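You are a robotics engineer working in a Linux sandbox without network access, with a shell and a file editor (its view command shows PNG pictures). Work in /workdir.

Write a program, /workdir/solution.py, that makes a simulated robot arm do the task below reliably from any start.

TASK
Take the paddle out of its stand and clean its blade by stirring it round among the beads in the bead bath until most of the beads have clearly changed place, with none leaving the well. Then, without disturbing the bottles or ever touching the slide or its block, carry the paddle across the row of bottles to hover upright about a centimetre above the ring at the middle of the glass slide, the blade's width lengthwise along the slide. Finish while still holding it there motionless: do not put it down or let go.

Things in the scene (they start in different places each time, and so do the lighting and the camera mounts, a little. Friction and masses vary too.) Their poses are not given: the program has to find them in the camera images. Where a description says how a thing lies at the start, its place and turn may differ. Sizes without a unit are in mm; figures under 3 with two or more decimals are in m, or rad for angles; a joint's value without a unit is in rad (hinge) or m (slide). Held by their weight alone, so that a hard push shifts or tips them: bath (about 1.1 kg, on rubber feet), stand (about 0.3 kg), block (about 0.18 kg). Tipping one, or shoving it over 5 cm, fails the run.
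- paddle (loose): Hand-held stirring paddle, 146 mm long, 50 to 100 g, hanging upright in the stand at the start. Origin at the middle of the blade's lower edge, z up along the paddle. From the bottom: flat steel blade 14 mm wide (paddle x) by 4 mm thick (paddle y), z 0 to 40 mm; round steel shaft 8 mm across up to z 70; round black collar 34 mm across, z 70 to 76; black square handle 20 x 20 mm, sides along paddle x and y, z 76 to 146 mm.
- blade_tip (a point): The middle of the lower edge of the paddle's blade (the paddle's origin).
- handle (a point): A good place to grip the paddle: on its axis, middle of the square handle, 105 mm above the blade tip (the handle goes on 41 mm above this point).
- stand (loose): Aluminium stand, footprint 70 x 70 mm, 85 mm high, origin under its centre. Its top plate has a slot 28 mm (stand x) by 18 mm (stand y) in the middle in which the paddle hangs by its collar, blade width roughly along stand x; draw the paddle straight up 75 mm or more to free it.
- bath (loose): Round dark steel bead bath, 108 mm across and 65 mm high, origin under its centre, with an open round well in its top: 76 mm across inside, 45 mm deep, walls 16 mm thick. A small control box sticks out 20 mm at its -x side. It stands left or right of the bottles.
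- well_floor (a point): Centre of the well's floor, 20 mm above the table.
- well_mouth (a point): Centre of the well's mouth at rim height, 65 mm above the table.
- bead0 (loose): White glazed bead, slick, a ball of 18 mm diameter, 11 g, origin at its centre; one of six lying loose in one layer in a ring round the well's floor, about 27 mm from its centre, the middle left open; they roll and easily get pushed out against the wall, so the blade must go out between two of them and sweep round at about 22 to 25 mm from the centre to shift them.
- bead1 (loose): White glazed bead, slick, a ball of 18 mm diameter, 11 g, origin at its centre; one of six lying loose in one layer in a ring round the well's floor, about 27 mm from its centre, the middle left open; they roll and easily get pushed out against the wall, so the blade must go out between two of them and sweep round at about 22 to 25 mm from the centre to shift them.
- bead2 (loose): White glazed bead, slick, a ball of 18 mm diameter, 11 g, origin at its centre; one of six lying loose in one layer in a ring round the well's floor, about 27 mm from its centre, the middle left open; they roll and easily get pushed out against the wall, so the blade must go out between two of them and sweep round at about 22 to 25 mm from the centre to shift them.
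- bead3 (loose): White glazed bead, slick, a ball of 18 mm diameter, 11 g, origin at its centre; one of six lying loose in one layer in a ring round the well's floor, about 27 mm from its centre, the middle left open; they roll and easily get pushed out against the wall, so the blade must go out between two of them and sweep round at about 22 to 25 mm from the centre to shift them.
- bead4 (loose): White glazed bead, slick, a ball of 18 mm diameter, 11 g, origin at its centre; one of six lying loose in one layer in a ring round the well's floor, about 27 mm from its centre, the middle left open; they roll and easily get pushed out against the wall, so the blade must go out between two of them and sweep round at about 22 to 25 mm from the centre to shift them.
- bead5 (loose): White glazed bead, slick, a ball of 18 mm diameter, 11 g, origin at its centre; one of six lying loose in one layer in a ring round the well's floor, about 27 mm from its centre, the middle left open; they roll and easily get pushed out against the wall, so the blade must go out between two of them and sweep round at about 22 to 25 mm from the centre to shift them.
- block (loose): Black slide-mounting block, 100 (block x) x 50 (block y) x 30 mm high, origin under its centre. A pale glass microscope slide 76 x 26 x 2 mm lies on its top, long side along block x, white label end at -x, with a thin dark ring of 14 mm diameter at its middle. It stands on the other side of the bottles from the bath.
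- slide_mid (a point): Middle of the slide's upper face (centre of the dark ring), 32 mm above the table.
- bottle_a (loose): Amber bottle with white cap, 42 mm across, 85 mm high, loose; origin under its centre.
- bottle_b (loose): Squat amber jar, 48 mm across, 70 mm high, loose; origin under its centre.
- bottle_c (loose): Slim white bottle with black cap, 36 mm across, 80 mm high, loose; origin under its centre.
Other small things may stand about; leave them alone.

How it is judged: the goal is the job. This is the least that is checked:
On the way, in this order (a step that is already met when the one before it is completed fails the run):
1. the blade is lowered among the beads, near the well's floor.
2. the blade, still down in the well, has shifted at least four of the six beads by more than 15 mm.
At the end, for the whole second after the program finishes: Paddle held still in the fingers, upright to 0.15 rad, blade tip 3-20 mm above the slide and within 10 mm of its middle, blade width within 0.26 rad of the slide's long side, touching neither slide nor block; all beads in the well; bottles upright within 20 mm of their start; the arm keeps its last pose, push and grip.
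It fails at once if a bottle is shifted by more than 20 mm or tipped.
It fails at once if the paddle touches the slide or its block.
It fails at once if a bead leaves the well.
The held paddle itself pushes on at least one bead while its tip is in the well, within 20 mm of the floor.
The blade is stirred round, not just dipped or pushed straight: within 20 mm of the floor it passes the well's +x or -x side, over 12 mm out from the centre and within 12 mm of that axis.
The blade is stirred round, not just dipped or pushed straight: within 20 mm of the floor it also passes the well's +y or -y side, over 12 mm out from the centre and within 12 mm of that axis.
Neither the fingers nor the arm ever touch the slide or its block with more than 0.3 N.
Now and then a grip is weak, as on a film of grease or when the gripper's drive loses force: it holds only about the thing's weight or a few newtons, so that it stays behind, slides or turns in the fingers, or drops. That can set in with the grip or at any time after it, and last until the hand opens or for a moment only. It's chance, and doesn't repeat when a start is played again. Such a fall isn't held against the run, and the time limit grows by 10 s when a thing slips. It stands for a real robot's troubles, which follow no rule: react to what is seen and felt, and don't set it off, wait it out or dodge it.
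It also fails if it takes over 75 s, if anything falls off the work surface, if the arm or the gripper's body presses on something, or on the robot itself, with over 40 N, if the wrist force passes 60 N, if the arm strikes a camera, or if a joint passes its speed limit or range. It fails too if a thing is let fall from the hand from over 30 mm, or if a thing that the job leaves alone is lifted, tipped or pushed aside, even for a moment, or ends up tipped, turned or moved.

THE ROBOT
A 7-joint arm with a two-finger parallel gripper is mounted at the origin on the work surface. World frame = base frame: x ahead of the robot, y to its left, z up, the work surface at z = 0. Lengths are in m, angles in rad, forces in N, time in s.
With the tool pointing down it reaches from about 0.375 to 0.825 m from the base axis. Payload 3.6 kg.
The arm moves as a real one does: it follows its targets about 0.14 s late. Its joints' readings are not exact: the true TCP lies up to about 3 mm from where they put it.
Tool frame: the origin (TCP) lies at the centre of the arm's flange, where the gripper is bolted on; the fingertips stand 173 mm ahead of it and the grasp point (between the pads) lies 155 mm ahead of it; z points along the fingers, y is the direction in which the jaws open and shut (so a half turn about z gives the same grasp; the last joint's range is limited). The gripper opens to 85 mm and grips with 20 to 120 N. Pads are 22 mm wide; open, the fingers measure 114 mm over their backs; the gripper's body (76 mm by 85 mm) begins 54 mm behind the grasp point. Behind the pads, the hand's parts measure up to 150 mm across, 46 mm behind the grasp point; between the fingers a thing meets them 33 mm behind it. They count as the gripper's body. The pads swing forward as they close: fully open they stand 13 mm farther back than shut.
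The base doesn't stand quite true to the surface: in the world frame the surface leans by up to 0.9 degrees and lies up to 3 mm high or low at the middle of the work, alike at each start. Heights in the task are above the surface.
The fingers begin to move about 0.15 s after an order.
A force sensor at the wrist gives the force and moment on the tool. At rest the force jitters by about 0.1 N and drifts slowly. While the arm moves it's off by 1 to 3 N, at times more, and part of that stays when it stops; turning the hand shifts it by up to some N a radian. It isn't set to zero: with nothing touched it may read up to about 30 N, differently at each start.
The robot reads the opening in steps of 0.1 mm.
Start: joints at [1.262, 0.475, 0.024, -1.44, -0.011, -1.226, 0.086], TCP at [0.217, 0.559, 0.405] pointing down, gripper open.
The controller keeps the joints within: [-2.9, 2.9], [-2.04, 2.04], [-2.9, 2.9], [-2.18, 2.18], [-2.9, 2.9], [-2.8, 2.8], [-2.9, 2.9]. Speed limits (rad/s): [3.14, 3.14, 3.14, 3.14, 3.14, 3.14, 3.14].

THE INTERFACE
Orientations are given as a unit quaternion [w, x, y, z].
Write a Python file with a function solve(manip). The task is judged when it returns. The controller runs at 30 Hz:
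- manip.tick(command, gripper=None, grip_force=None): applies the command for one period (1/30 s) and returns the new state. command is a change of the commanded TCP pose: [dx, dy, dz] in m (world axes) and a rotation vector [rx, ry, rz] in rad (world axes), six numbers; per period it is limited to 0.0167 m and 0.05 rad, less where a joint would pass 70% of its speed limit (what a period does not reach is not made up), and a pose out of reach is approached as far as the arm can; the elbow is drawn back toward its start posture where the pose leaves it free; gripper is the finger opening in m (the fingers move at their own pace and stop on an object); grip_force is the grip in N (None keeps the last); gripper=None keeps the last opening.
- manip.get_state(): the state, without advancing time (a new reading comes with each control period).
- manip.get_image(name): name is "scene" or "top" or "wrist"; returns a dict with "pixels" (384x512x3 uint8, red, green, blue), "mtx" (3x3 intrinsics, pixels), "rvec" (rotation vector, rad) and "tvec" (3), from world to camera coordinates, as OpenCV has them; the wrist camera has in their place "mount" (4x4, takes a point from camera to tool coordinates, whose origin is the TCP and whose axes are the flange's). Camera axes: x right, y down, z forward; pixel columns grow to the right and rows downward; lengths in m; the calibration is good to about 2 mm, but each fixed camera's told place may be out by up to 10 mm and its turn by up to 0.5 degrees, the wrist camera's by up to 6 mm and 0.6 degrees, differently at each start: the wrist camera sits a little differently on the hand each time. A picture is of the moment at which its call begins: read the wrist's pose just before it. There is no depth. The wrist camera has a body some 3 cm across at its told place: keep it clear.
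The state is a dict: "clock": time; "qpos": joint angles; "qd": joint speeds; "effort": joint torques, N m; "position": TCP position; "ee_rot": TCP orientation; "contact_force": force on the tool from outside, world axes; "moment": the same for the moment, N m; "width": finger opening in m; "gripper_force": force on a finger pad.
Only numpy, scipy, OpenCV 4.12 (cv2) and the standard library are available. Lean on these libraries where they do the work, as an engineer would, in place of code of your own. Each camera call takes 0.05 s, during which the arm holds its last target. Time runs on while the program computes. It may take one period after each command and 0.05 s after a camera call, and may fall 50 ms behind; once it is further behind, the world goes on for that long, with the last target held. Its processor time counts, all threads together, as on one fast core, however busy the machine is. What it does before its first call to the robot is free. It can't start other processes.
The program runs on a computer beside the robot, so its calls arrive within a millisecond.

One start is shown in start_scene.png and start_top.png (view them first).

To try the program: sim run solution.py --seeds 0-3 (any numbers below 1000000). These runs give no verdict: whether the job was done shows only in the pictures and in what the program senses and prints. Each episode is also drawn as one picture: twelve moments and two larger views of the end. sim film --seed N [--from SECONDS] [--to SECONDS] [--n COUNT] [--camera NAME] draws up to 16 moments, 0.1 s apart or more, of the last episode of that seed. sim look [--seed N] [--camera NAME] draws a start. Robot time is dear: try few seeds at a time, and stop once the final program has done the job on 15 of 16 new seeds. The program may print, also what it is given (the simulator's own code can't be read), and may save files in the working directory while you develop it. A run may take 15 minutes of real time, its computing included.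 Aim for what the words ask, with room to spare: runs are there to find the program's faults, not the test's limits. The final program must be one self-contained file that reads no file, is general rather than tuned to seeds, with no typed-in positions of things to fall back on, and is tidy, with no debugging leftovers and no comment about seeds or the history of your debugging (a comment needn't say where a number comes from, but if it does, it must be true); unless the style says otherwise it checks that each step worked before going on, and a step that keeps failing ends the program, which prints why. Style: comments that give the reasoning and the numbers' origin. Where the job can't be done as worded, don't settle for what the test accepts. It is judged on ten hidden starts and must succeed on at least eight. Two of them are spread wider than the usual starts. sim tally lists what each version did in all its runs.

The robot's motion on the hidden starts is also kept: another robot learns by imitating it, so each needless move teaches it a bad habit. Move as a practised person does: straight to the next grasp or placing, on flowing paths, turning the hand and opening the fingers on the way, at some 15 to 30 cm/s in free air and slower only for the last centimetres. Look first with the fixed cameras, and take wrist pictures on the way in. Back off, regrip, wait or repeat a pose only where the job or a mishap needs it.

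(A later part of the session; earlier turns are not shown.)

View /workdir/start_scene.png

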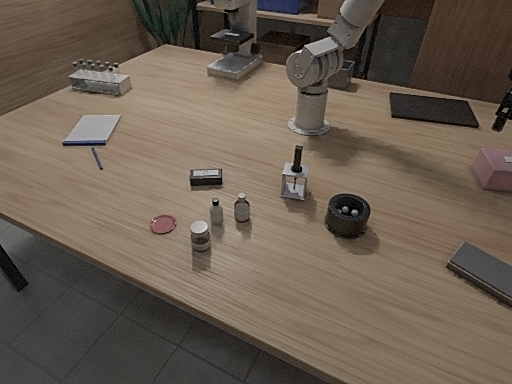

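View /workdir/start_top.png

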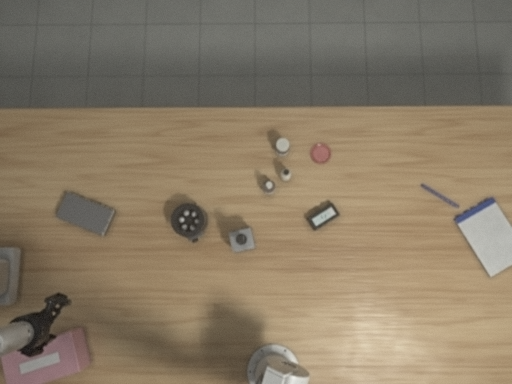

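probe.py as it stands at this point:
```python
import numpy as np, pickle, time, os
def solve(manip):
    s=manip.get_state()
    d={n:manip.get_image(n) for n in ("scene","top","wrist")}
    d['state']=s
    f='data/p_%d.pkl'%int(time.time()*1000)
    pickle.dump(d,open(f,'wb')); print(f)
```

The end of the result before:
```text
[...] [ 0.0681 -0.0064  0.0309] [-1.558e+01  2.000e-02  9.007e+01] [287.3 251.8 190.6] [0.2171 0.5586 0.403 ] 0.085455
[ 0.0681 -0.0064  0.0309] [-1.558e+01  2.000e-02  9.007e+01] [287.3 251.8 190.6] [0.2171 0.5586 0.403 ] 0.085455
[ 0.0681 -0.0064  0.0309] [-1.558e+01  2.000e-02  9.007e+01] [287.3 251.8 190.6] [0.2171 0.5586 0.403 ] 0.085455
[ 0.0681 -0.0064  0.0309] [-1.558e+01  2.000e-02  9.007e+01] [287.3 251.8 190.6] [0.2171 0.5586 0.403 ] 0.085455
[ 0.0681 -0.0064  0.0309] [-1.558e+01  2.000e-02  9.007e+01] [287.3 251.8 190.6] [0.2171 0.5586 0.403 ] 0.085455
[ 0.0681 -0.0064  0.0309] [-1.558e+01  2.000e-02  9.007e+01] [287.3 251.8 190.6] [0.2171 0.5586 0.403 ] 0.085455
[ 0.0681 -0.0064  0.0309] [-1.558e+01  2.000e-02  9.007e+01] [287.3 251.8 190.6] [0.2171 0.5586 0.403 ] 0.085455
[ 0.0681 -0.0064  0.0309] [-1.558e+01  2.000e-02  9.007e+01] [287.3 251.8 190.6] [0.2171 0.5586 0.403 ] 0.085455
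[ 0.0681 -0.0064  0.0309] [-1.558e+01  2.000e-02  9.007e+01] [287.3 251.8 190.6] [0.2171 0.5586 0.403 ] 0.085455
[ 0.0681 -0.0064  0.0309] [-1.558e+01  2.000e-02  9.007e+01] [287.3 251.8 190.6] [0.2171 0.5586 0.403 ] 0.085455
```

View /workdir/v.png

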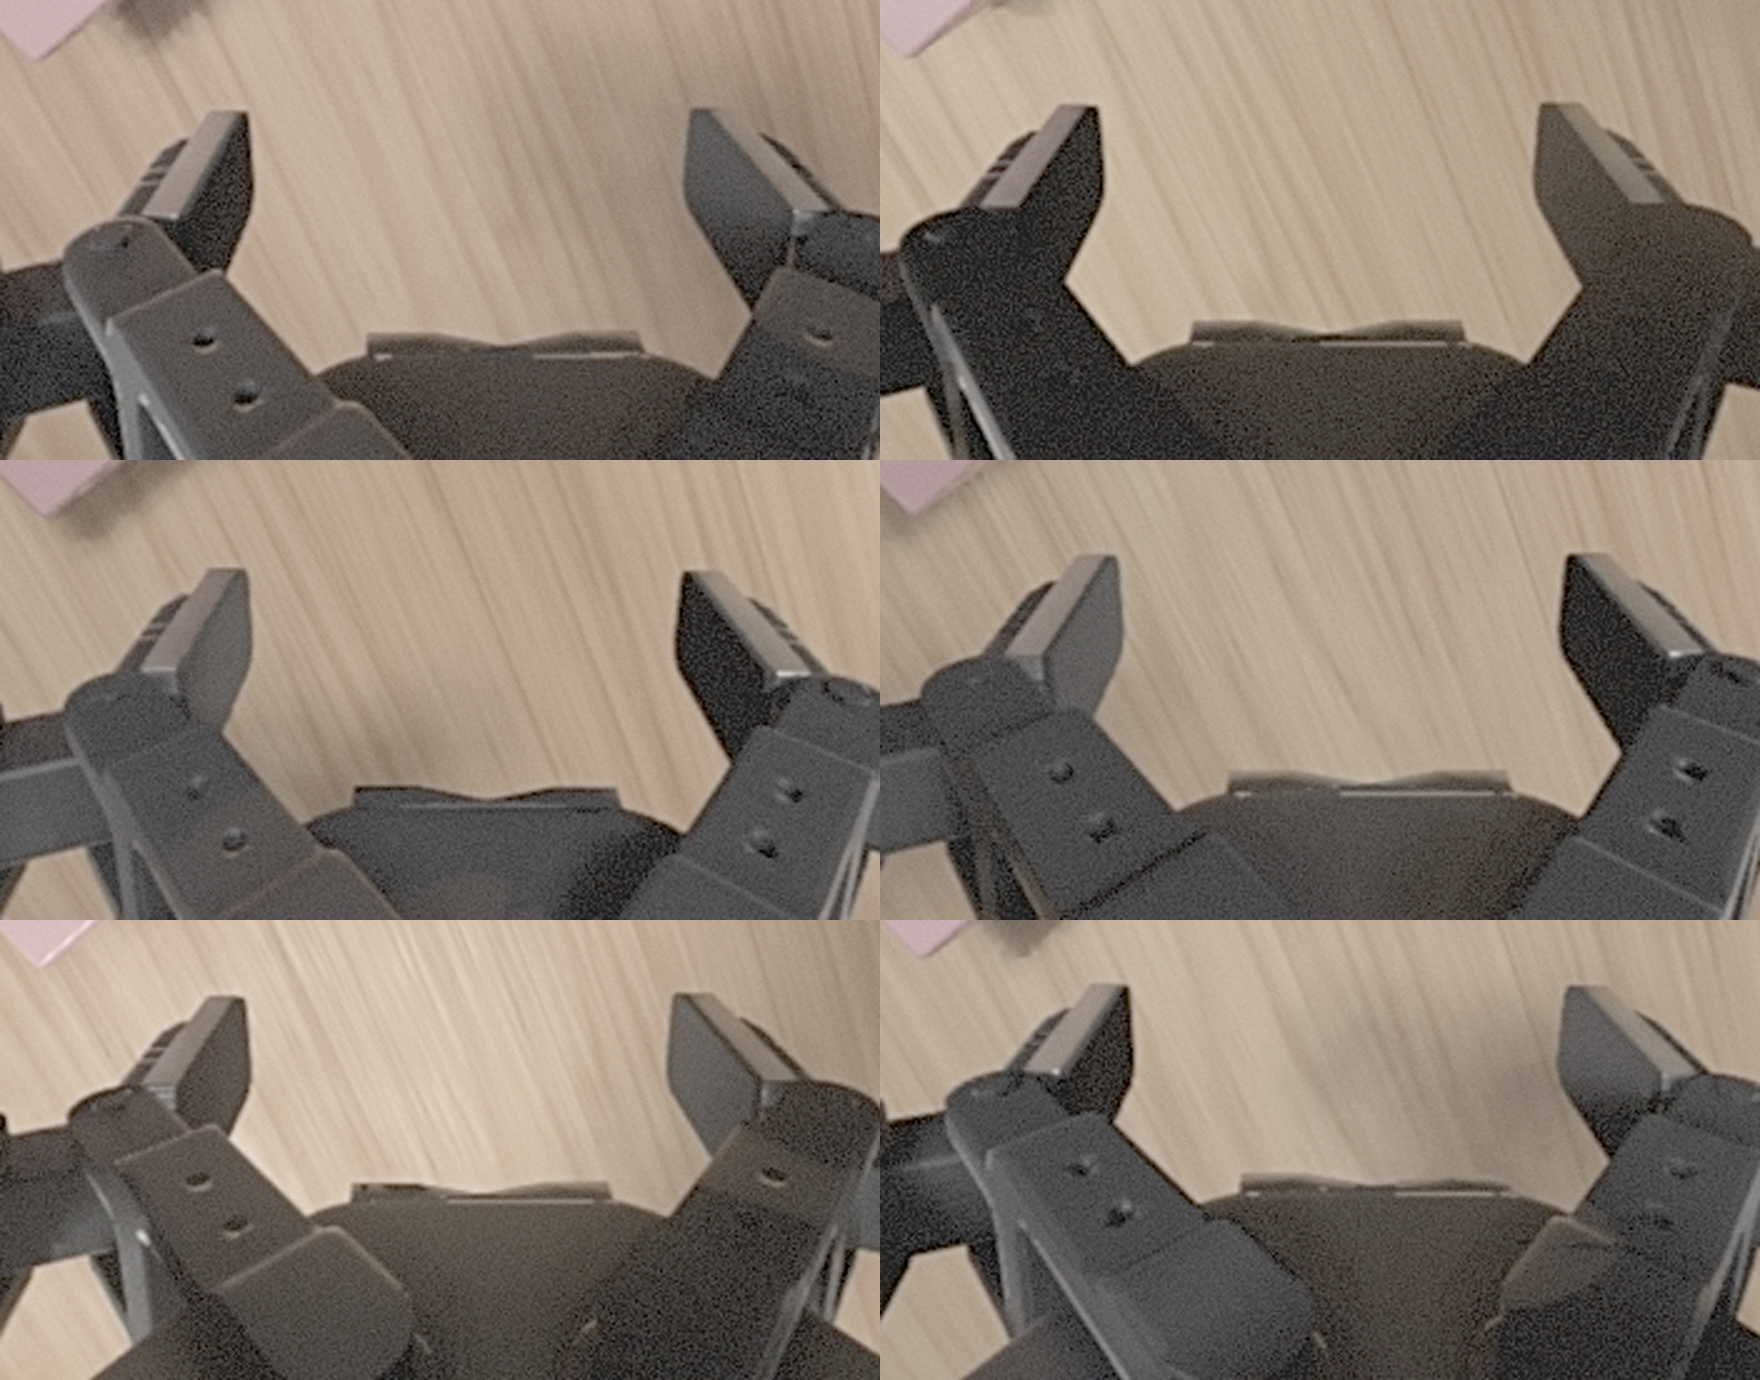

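```bash
cd /workdir; cat > fly_tail.py <<'E'
import pickle,time
def solve(manip):
    st=manip.get_state(); top=manip.get_image('top'); v=View(top)
    rec={'top':top,'scene':manip.get_image('scene'),'pics':[],'log':[]}
    rec['pics'].append((manip.get_state(),manip.get_image('wrist'),'start'))
    ob={n:search(v,n,(.24,-.56),(160,280),.004,YAWS[n]) for n in TOP}; rec['ob']=ob
    R0=tool_pose(st)[:3,:3]
    cur=np.r_[st['position'],np.arctan2(R0[1,0],R0[0,0])]
    def go(goal,T,tag,every=12):
        nonlocal cur
        a=cur.copy(); n=int(T*30)
        for i in range(1,n+16):
            u=min(i/n,1); p=a+(goal-a)*(u**3*(10-15*u+6*u*u)); d=p-cur; cur=p
            s=manip.tick([*d[:3],0,0,d[3]]); rec['log'].append((s,cur.copy()))
            if (i%every==0 and i>n/2 and i<n) or i==n+15: rec['pics'].append((manip.get_state(),manip.get_image('wrist'),tag))
    s=ob['stand']; go(np.r_[s[1],.385,s[2]],3,'stand')
    go(np.r_[s[1],.35,s[2]],.6,'stand',100)
    go(np.r_[s[1],.385,s[2]],.5,'stand',100)
    go(np.r_[ob['bath'][1],.385,0],1.5,'bath')
    go(np.r_[ob['bath'][1],.32,0],.7,'bath',100)
    go(np.r_[ob['bath'][1],.385,0],.7,'bath',100)
    go(np.r_[ob['block'][1],.385,ob['block'][2]-np.pi/2],2.5,'block')
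    go(np.r_[ob['block'][1],.32,ob['block'][2]-np.pi/2],.7,'block',100)
    f='data/p_%d.pkl'%int(time.time()*1e6); pickle.dump(rec,open(f,'wb')); print(f)
E
cat > ren.py <<'E'
import re,os,sys
t=open('log.txt').read()
for blk in re.split(r'(?m)^(?=seed \d+:)',t):
    m=re.search(r'seed (\d+):.*?(data/p_\d+.pkl)',blk,re.S)
    if m: os.rename(m[2],'data/%s_%s.pkl'%(sys.argv[1],m[1]))
E
cat base.py fly_tail.py > fly.py; sim run fly.py --seeds 12-15 | tee log.txt; python3 ren.py fly
python3 - <<'E'
import pickle,cv2,numpy as np
rows=[]
for s in range(12,16):
    r=pickle.load(open(f'/workdir/data/fly_{s}.pkl','rb')); P=r['pics']; print([p[2] for p in P])
    rows.append(np.hstack([P[i][1]['pixels'][...,::-1] for i in (2,5,9,-1)]))
cv2.imwrite('/workdir/v.png',np.vstack(rows))
np.set_printoptions(precision=4,suppress=True,linewidth=200)
for s,c in r['log'][:135:2]: print(round(s['clock'],3),c[:3],s['position']-c[:3],s['contact_force'].round(1),s['ee_rot'])
E
```

View /workdir/v.png

```text
seed 12: ran (16.5 s)
  peaks (forces smoothed over 0.04 s; joint_speed as a share of its limit): {'wrist_N': 3.01, 'joint_speed': 0.2}
  printed:
    data/p_1799218737584675.pkl
seed 13: ran (16.55 s, 0.05 s of it while the program computed)
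  peaks (forces smoothed over 0.04 s; joint_speed as a share of its limit): {'wrist_N': 2.74, 'joint_speed': 0.19}
  printed:
    data/p_1799218737749339.pkl
seed 14: ran (16.5 s)
  peaks (forces smoothed over 0.04 s; joint_speed as a share of its limit): {'wrist_N': 3.59, 'joint_speed': 0.26}
  printed:
    data/p_1799218738209330.pkl
seed 15: ran (16.5 s)
  peaks (forces smoothed over 0.04 s; joint_speed as a share of its limit): {'wrist_N': 2.56, 'joint_speed': 0.26}
  printed:
    data/p_1799218740897597.pkl
seed 12 drawn, picture: /workdir/pics/film_20_12.png
seed 13 drawn, picture: /workdir/pics/film_20_13.png
seed 14 drawn, picture: /workdir/pics/film_20_14.png
seed 15 drawn, picture: /workdir/pics/film_20_15.png
4 run
['start', 'stand', 'stand', 'stand', 'stand', 'stand', 'stand', 'stand', 'bath', 'bath', 'bath', 'bath', 'bath', 'block', 'block', 'block', 'block', 'block']
['start', 'stand', 'stand', 'stand', 'stand', 'stand', 'stand', 'stand', 'bath', 'bath', 'bath', 'bath', 'bath', 'block', 'block', 'block', 'block', 'block']
['start', 'stand', 'stand', 'stand', 'stand', 'stand', 'stand', 'stand', 'bath', 'bath', 'bath', 'bath', 'bath', 'block', 'block', 'block', 'block', 'block']
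['start', 'stand', 'stand', 'stand', 'stand', 'stand', 'stand', 'stand', 'bath', 'bath', 'bath', 'bath', 'bath', 'block', 'block', 'block', 'block', 'block']
0.183 [0.2171 0.5586 0.403 ] [ 0. -0.  0.] [-2.6 -2.5  5.4] [-0.0011  0.8252  0.5648 -0.0022]
0.25 [0.2172 0.5585 0.403 ] [-0.0001  0.0002  0.    ] [-2.7 -2.4  5.3] [-0.0011  0.8252  0.5648 -0.0022]
0.317 [0.2175 0.5579 0.403 ] [-0.0003  0.0008  0.0001] [-2.7 -2.4  5.4] [-0.0011  0.8252  0.5648 -0.0021]
0.383 [0.218  0.5566 0.4029] [-0.0009  0.002   0.0004] [-3.  -2.5  5. ] [-0.0012  0.8254  0.5645 -0.002 ]
0.45 [0.219  0.5544 0.4029] [-0.0013  0.0037  0.0011] [-2.8 -1.7  5. ] [-0.0012  0.8262  0.5634 -0.0014]
0.517 [0.2204 0.5511 0.4027] [-0.0019  0.0057  0.0018] [-2.9 -2.   5.7] [-0.0011  0.8274  0.5616 -0.0006]
0.583 [0.2223 0.5467 0.4026] [-0.0029  0.0079  0.0019] [-3.4 -1.9  6. ] [-0.0005  0.8291  0.559  -0.0001]
0.65 [0.2247 0.5409 0.4024] [-0.0044  0.0104  0.0021] [-2.2 -1.5  6.1] [0.0001 0.8315 0.5555 0.0004]
0.717 [0.2278 0.5338 0.4021] [-0.0062  0.0132  0.0022] [-2.6 -2.1  5.7] [0.0002 0.8349 0.5503 0.0003]
0.783 [0.2315 0.5253 0.4018] [-0.0082  0.0162  0.0022] [-3.5 -1.9  5.7] [0.0001 0.8392 0.5437 0.0002]
0.85 [0.2358 0.5154 0.4015] [-0.0105  0.0194  0.0023] [-2.6 -1.8  5.1] [0.0001 0.8444 0.5356 0.0002]
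0.917 [0.2406 0.5041 0.401 ] [-0.0129  0.0228  0.0025] [-2.4 -2.2  5.5] [0.0001 0.8505 0.526  0.0001]
0.983 [0.2461 0.4913 0.4006] [-0.0135  0.0253  0.0026] [-3.4 -2.   4.3] [0.     0.8583 0.5131 0.0001]
1.05 [0.2522 0.4773 0.4001] [-0.0135  0.0275  0.0028] [-2.3 -1.8  4.8] [0.0002 0.8673 0.4978 0.0002]
1.117 [0.2587 0.4621 0.3995] [-0.0142  0.03    0.0029] [-1.  -2.1  5.2] [0.0001 0.8766 0.4812 0.0003]
1.183 [0.2658 0.4456 0.3989] [-0.0151  0.0324  0.0031] [-2.1 -1.2  4.9] [0.0001 0.8863 0.463  0.0003]
1.25 [0.2733 0.4282 0.3983] [-0.0161  0.0348  0.0032] [-3.1 -1.   5.3] [0.0001 0.8964 0.4432 0.0003]
1.317 [0.2812 0.4098 0.3976] [-0.0168  0.0368  0.0033] [-2.3 -1.6  5.7] [0.0001 0.9069 0.4214 0.0004]
1.383 [0.2895 0.3907 0.3969] [-0.0174  0.0386  0.0035] [-2.4 -1.8  4.6] [0.     0.9174 0.398  0.0004]
1.45 [0.298  0.3709 0.3962] [-0.0179  0.0401  0.0036] [-2.8 -2.5  4.8] [0.     0.9278 0.3731 0.0005]
1.517 [0.3067 0.3507 0.3955] [-0.0183  0.0413  0.0037] [-0.6 -3.1  5.7] [-0.      0.9379  0.3469  0.0005]
1.583 [0.3156 0.3301 0.3948] [-0.0185  0.0422  0.0037] [-1. -5.  6.] [-0.0001  0.9476  0.3195  0.0005]
1.65 [0.3246 0.3093 0.394 ] [-0.0186  0.0428  0.0038] [-1.4 -3.9  5. ] [-0.0001  0.9567  0.2912  0.0006]
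1.717 [0.3335 0.2886 0.3933] [-0.0186  0.0431  0.0038] [-1.6 -2.7  5.6] [-0.0002  0.965   0.2623  0.0006]
1.833 [0.3424 0.268  0.3925] [-0.0118  0.028   0.0034] [-1.7 -3.6  5.3] [ 0.0003  0.9773  0.212  -0.0003]
1.9 [0.3511 0.2477 0.3918] [-0.0125  0.0307  0.0038] [-1.2 -4.1  5.2] [ 0.0013  0.9823  0.1875 -0.0004]
1.967 [0.3596 0.2279 0.3911] [-0.016   0.0376  0.0034] [-3.4 -3.7  5.4] [ 0.0002  0.9858  0.168  -0.0004]
2.033 [0.3679 0.2088 0.3904] [-0.0176  0.0414  0.0034] [-2.7 -2.6  5.9] [-0.001   0.9894  0.145   0.0006]
2.1 [0.3758 0.1904 0.3897] [-0.0167  0.0398  0.0034] [-3.6 -2.9  6. ] [-0.0006  0.9932  0.1163  0.0007]
2.167 [0.3833 0.173  0.3891] [-0.0156  0.0377  0.0034] [-3.2 -2.8  4.8] [-0.0005  0.9961  0.0879  0.0007]
2.283 [0.3904 0.1566 0.3885] [-0.0089  0.0209  0.0039] [-1.3 -6.1  4.1] [-0.0008  0.9992  0.0405  0.0019]
2.35 [0.397  0.1413 0.3879] [-0.0115  0.0238  0.0047] [-1.6 -4.9  5.1] [-0.0007  0.9997  0.0231  0.0003]
2.417 [0.403  0.1273 0.3874] [-0.0135  0.0294  0.0045] [-1.6 -3.4  6.1] [-0.0021  0.9999  0.0097  0.0018]
2.483 [0.4085 0.1146 0.387 ] [-0.0139  0.0283  0.0037] [-1.5 -3.8  6. ] [-0.0017  0.9999 -0.0103  0.0005]
2.55 [0.4134 0.1032 0.3866] [-0.0132  0.0247  0.0032] [-3.1 -4.1  5.5] [-0.0012  0.9995 -0.0316 -0.0005]
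2.617 [0.4176 0.0933 0.3862] [-0.0117  0.0202  0.0031] [-3.  -4.2  5.7] [-0.0012  0.9986 -0.0523 -0.0004]
2.733 [0.4213 0.0848 0.3859] [-0.0077  0.0105  0.0027] [-1.9 -4.5  6.4] [-0.0011  0.9969 -0.0787  0.0003]
2.8 [0.4244 0.0777 0.3856] [-0.0077  0.0117  0.0028] [-2.7 -3.3  4.9] [-0.0014  0.9962 -0.0876  0.0004]
2.867 [0.4268 0.072  0.3854] [-0.0069  0.0118  0.0027] [-2.1 -3.8  5.4] [-0.0012  0.9954 -0.0963  0.0007]
2.933 [0.4288 0.0675 0.3853] [-0.0056  0.0101  0.0025] [-2.1 -4.1  5.8] [-0.0009  0.9944 -0.1053  0.0009]
3.0 [0.4302 0.0643 0.3852] [-0.0043  0.0074  0.0024] [-1.5 -4.8  6.1] [-0.0004  0.9935 -0.1139  0.0011]
3.067 [0.4311 0.0621 0.3851] [-0.0033  0.0055  0.0022] [-2.1 -4.3  5.7] [-0.0002  0.9928 -0.12    0.0008]
3.183 [0.4317 0.0608 0.385 ] [-0.0016  0.0027  0.0018] [-1.9 -4.1  5.5] [-0.0007  0.9919 -0.1268  0.0002]
3.25 [0.4319 0.0602 0.385 ] [-0.0012  0.0023  0.0016] [-2.1 -3.8  5.4] [-0.001   0.9917 -0.1286 -0.    ]
3.317 [0.432 0.06  0.385] [-0.0007  0.0018  0.0014] [-2.  -4.3  5.8] [-0.0005  0.9916 -0.1296 -0.0002]
3.383 [0.432 0.06  0.385] [-0.0002  0.0014  0.0011] [-2.  -4.2  5.7] [-0.0001  0.9915 -0.1301 -0.0005]
3.45 [0.432 0.06  0.385] [0.0004 0.0014 0.0008] [-2.1 -3.9  5.8] [ 0.0004  0.9915 -0.1302 -0.0007]
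3.517 [0.432 0.06  0.385] [0.0009 0.0015 0.0008] [-2.1 -3.9  5.7] [ 0.0006  0.9915 -0.1302 -0.0007]
3.583 [0.432 0.06  0.385] [0.0012 0.0015 0.0013] [-2.5 -3.9  5.7] [ 0.0004  0.9915 -0.1301 -0.0001]
3.65 [0.432 0.06  0.385] [0.0011 0.0015 0.0017] [-2.6 -3.6  5.7] [ 0.0003  0.9915 -0.1301  0.0001]
3.717 [0.432 0.06  0.385] [0.0007 0.0013 0.0017] [-2.6 -3.6  5.6] [ 0.0002  0.9915 -0.1301 -0.0001]
3.783 [0.432 0.06  0.385] [0.0004 0.0011 0.0017] [-2.5 -4.   5.6] [ 0.0002  0.9915 -0.1302 -0.0003]
3.85 [0.432 0.06  0.385] [0.0001 0.001  0.0017] [-2.3 -3.8  5.3] [ 0.0002  0.9915 -0.1302 -0.0004]
3.967 [0.432  0.06   0.3846] [-0.0001  0.0009  0.0022] [-2.2 -3.9  5.6] [ 0.0001  0.9915 -0.1302 -0.0002]
4.033 [0.432  0.06   0.3823] [-0.0001  0.0009  0.0042] [-2.2 -3.7  6. ] [ 0.      0.9915 -0.1302 -0.0001]
4.1 [0.432  0.06   0.3777] [-0.0001  0.0008  0.0079] [-2.2 -3.8  5.5] [-0.0001  0.9915 -0.1302  0.0002]
4.167 [0.432  0.06   0.3711] [-0.0004  0.0007  0.0124] [-2.  -4.   5.5] [-0.0007  0.9915 -0.1302  0.001 ]
4.233 [0.432  0.06   0.3639] [-0.0006  0.0005  0.0159] [-2.2 -3.6  5.8] [-0.0011  0.9915 -0.1304  0.0019]
4.3 [0.432  0.06   0.3573] [-0.0005  0.0004  0.0163] [-2.6 -4.5  6.3] [-0.0005  0.9915 -0.13    0.002 ]
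4.367 [0.432  0.06   0.3527] [-0.0005  0.0004  0.0141] [-1.6 -4.8  5.7] [-0.0001  0.9915 -0.1299  0.0015]
4.433 [0.432  0.06   0.3504] [-0.0005  0.0005  0.0102] [-2.1 -4.8  5.8] [ 0.      0.9915 -0.13    0.0008]
4.5 [0.432 0.06  0.35 ] [-0.0004  0.0006  0.0061] [-1.9 -4.2  5.1] [ 0.0002  0.9915 -0.1301  0.0004]
4.567 [0.432 0.06  0.35 ] [-0.0004  0.0006  0.0036] [-2.  -4.1  4.9] [ 0.0001  0.9915 -0.1301  0.0001]
4.633 [0.432 0.06  0.35 ] [-0.0003  0.0008  0.0025] [-2.1 -4.1  5.5] [-0.0002  0.9915 -0.13    0.0001]
4.7 [0.432 0.06  0.35 ] [-0.0003  0.0009  0.0019] [-1.8 -4.2  5.7] [-0.0006  0.9915 -0.1304 -0.0001]
4.767 [0.432 0.06  0.35 ] [-0.0002  0.001   0.0015] [-1.8 -3.9  5.6] [-0.0005  0.9915 -0.1305 -0.0004]
4.833 [0.432 0.06  0.35 ] [-0.0002  0.001   0.0011] [-1.8 -4.   5.3] [-0.0001  0.9915 -0.1304 -0.0006]
4.9 [0.432 0.06  0.35 ] [-0.0001  0.001   0.0008] [-1.9 -4.2  5.6] [ 0.0002  0.9915 -0.1303 -0.001 ]
```

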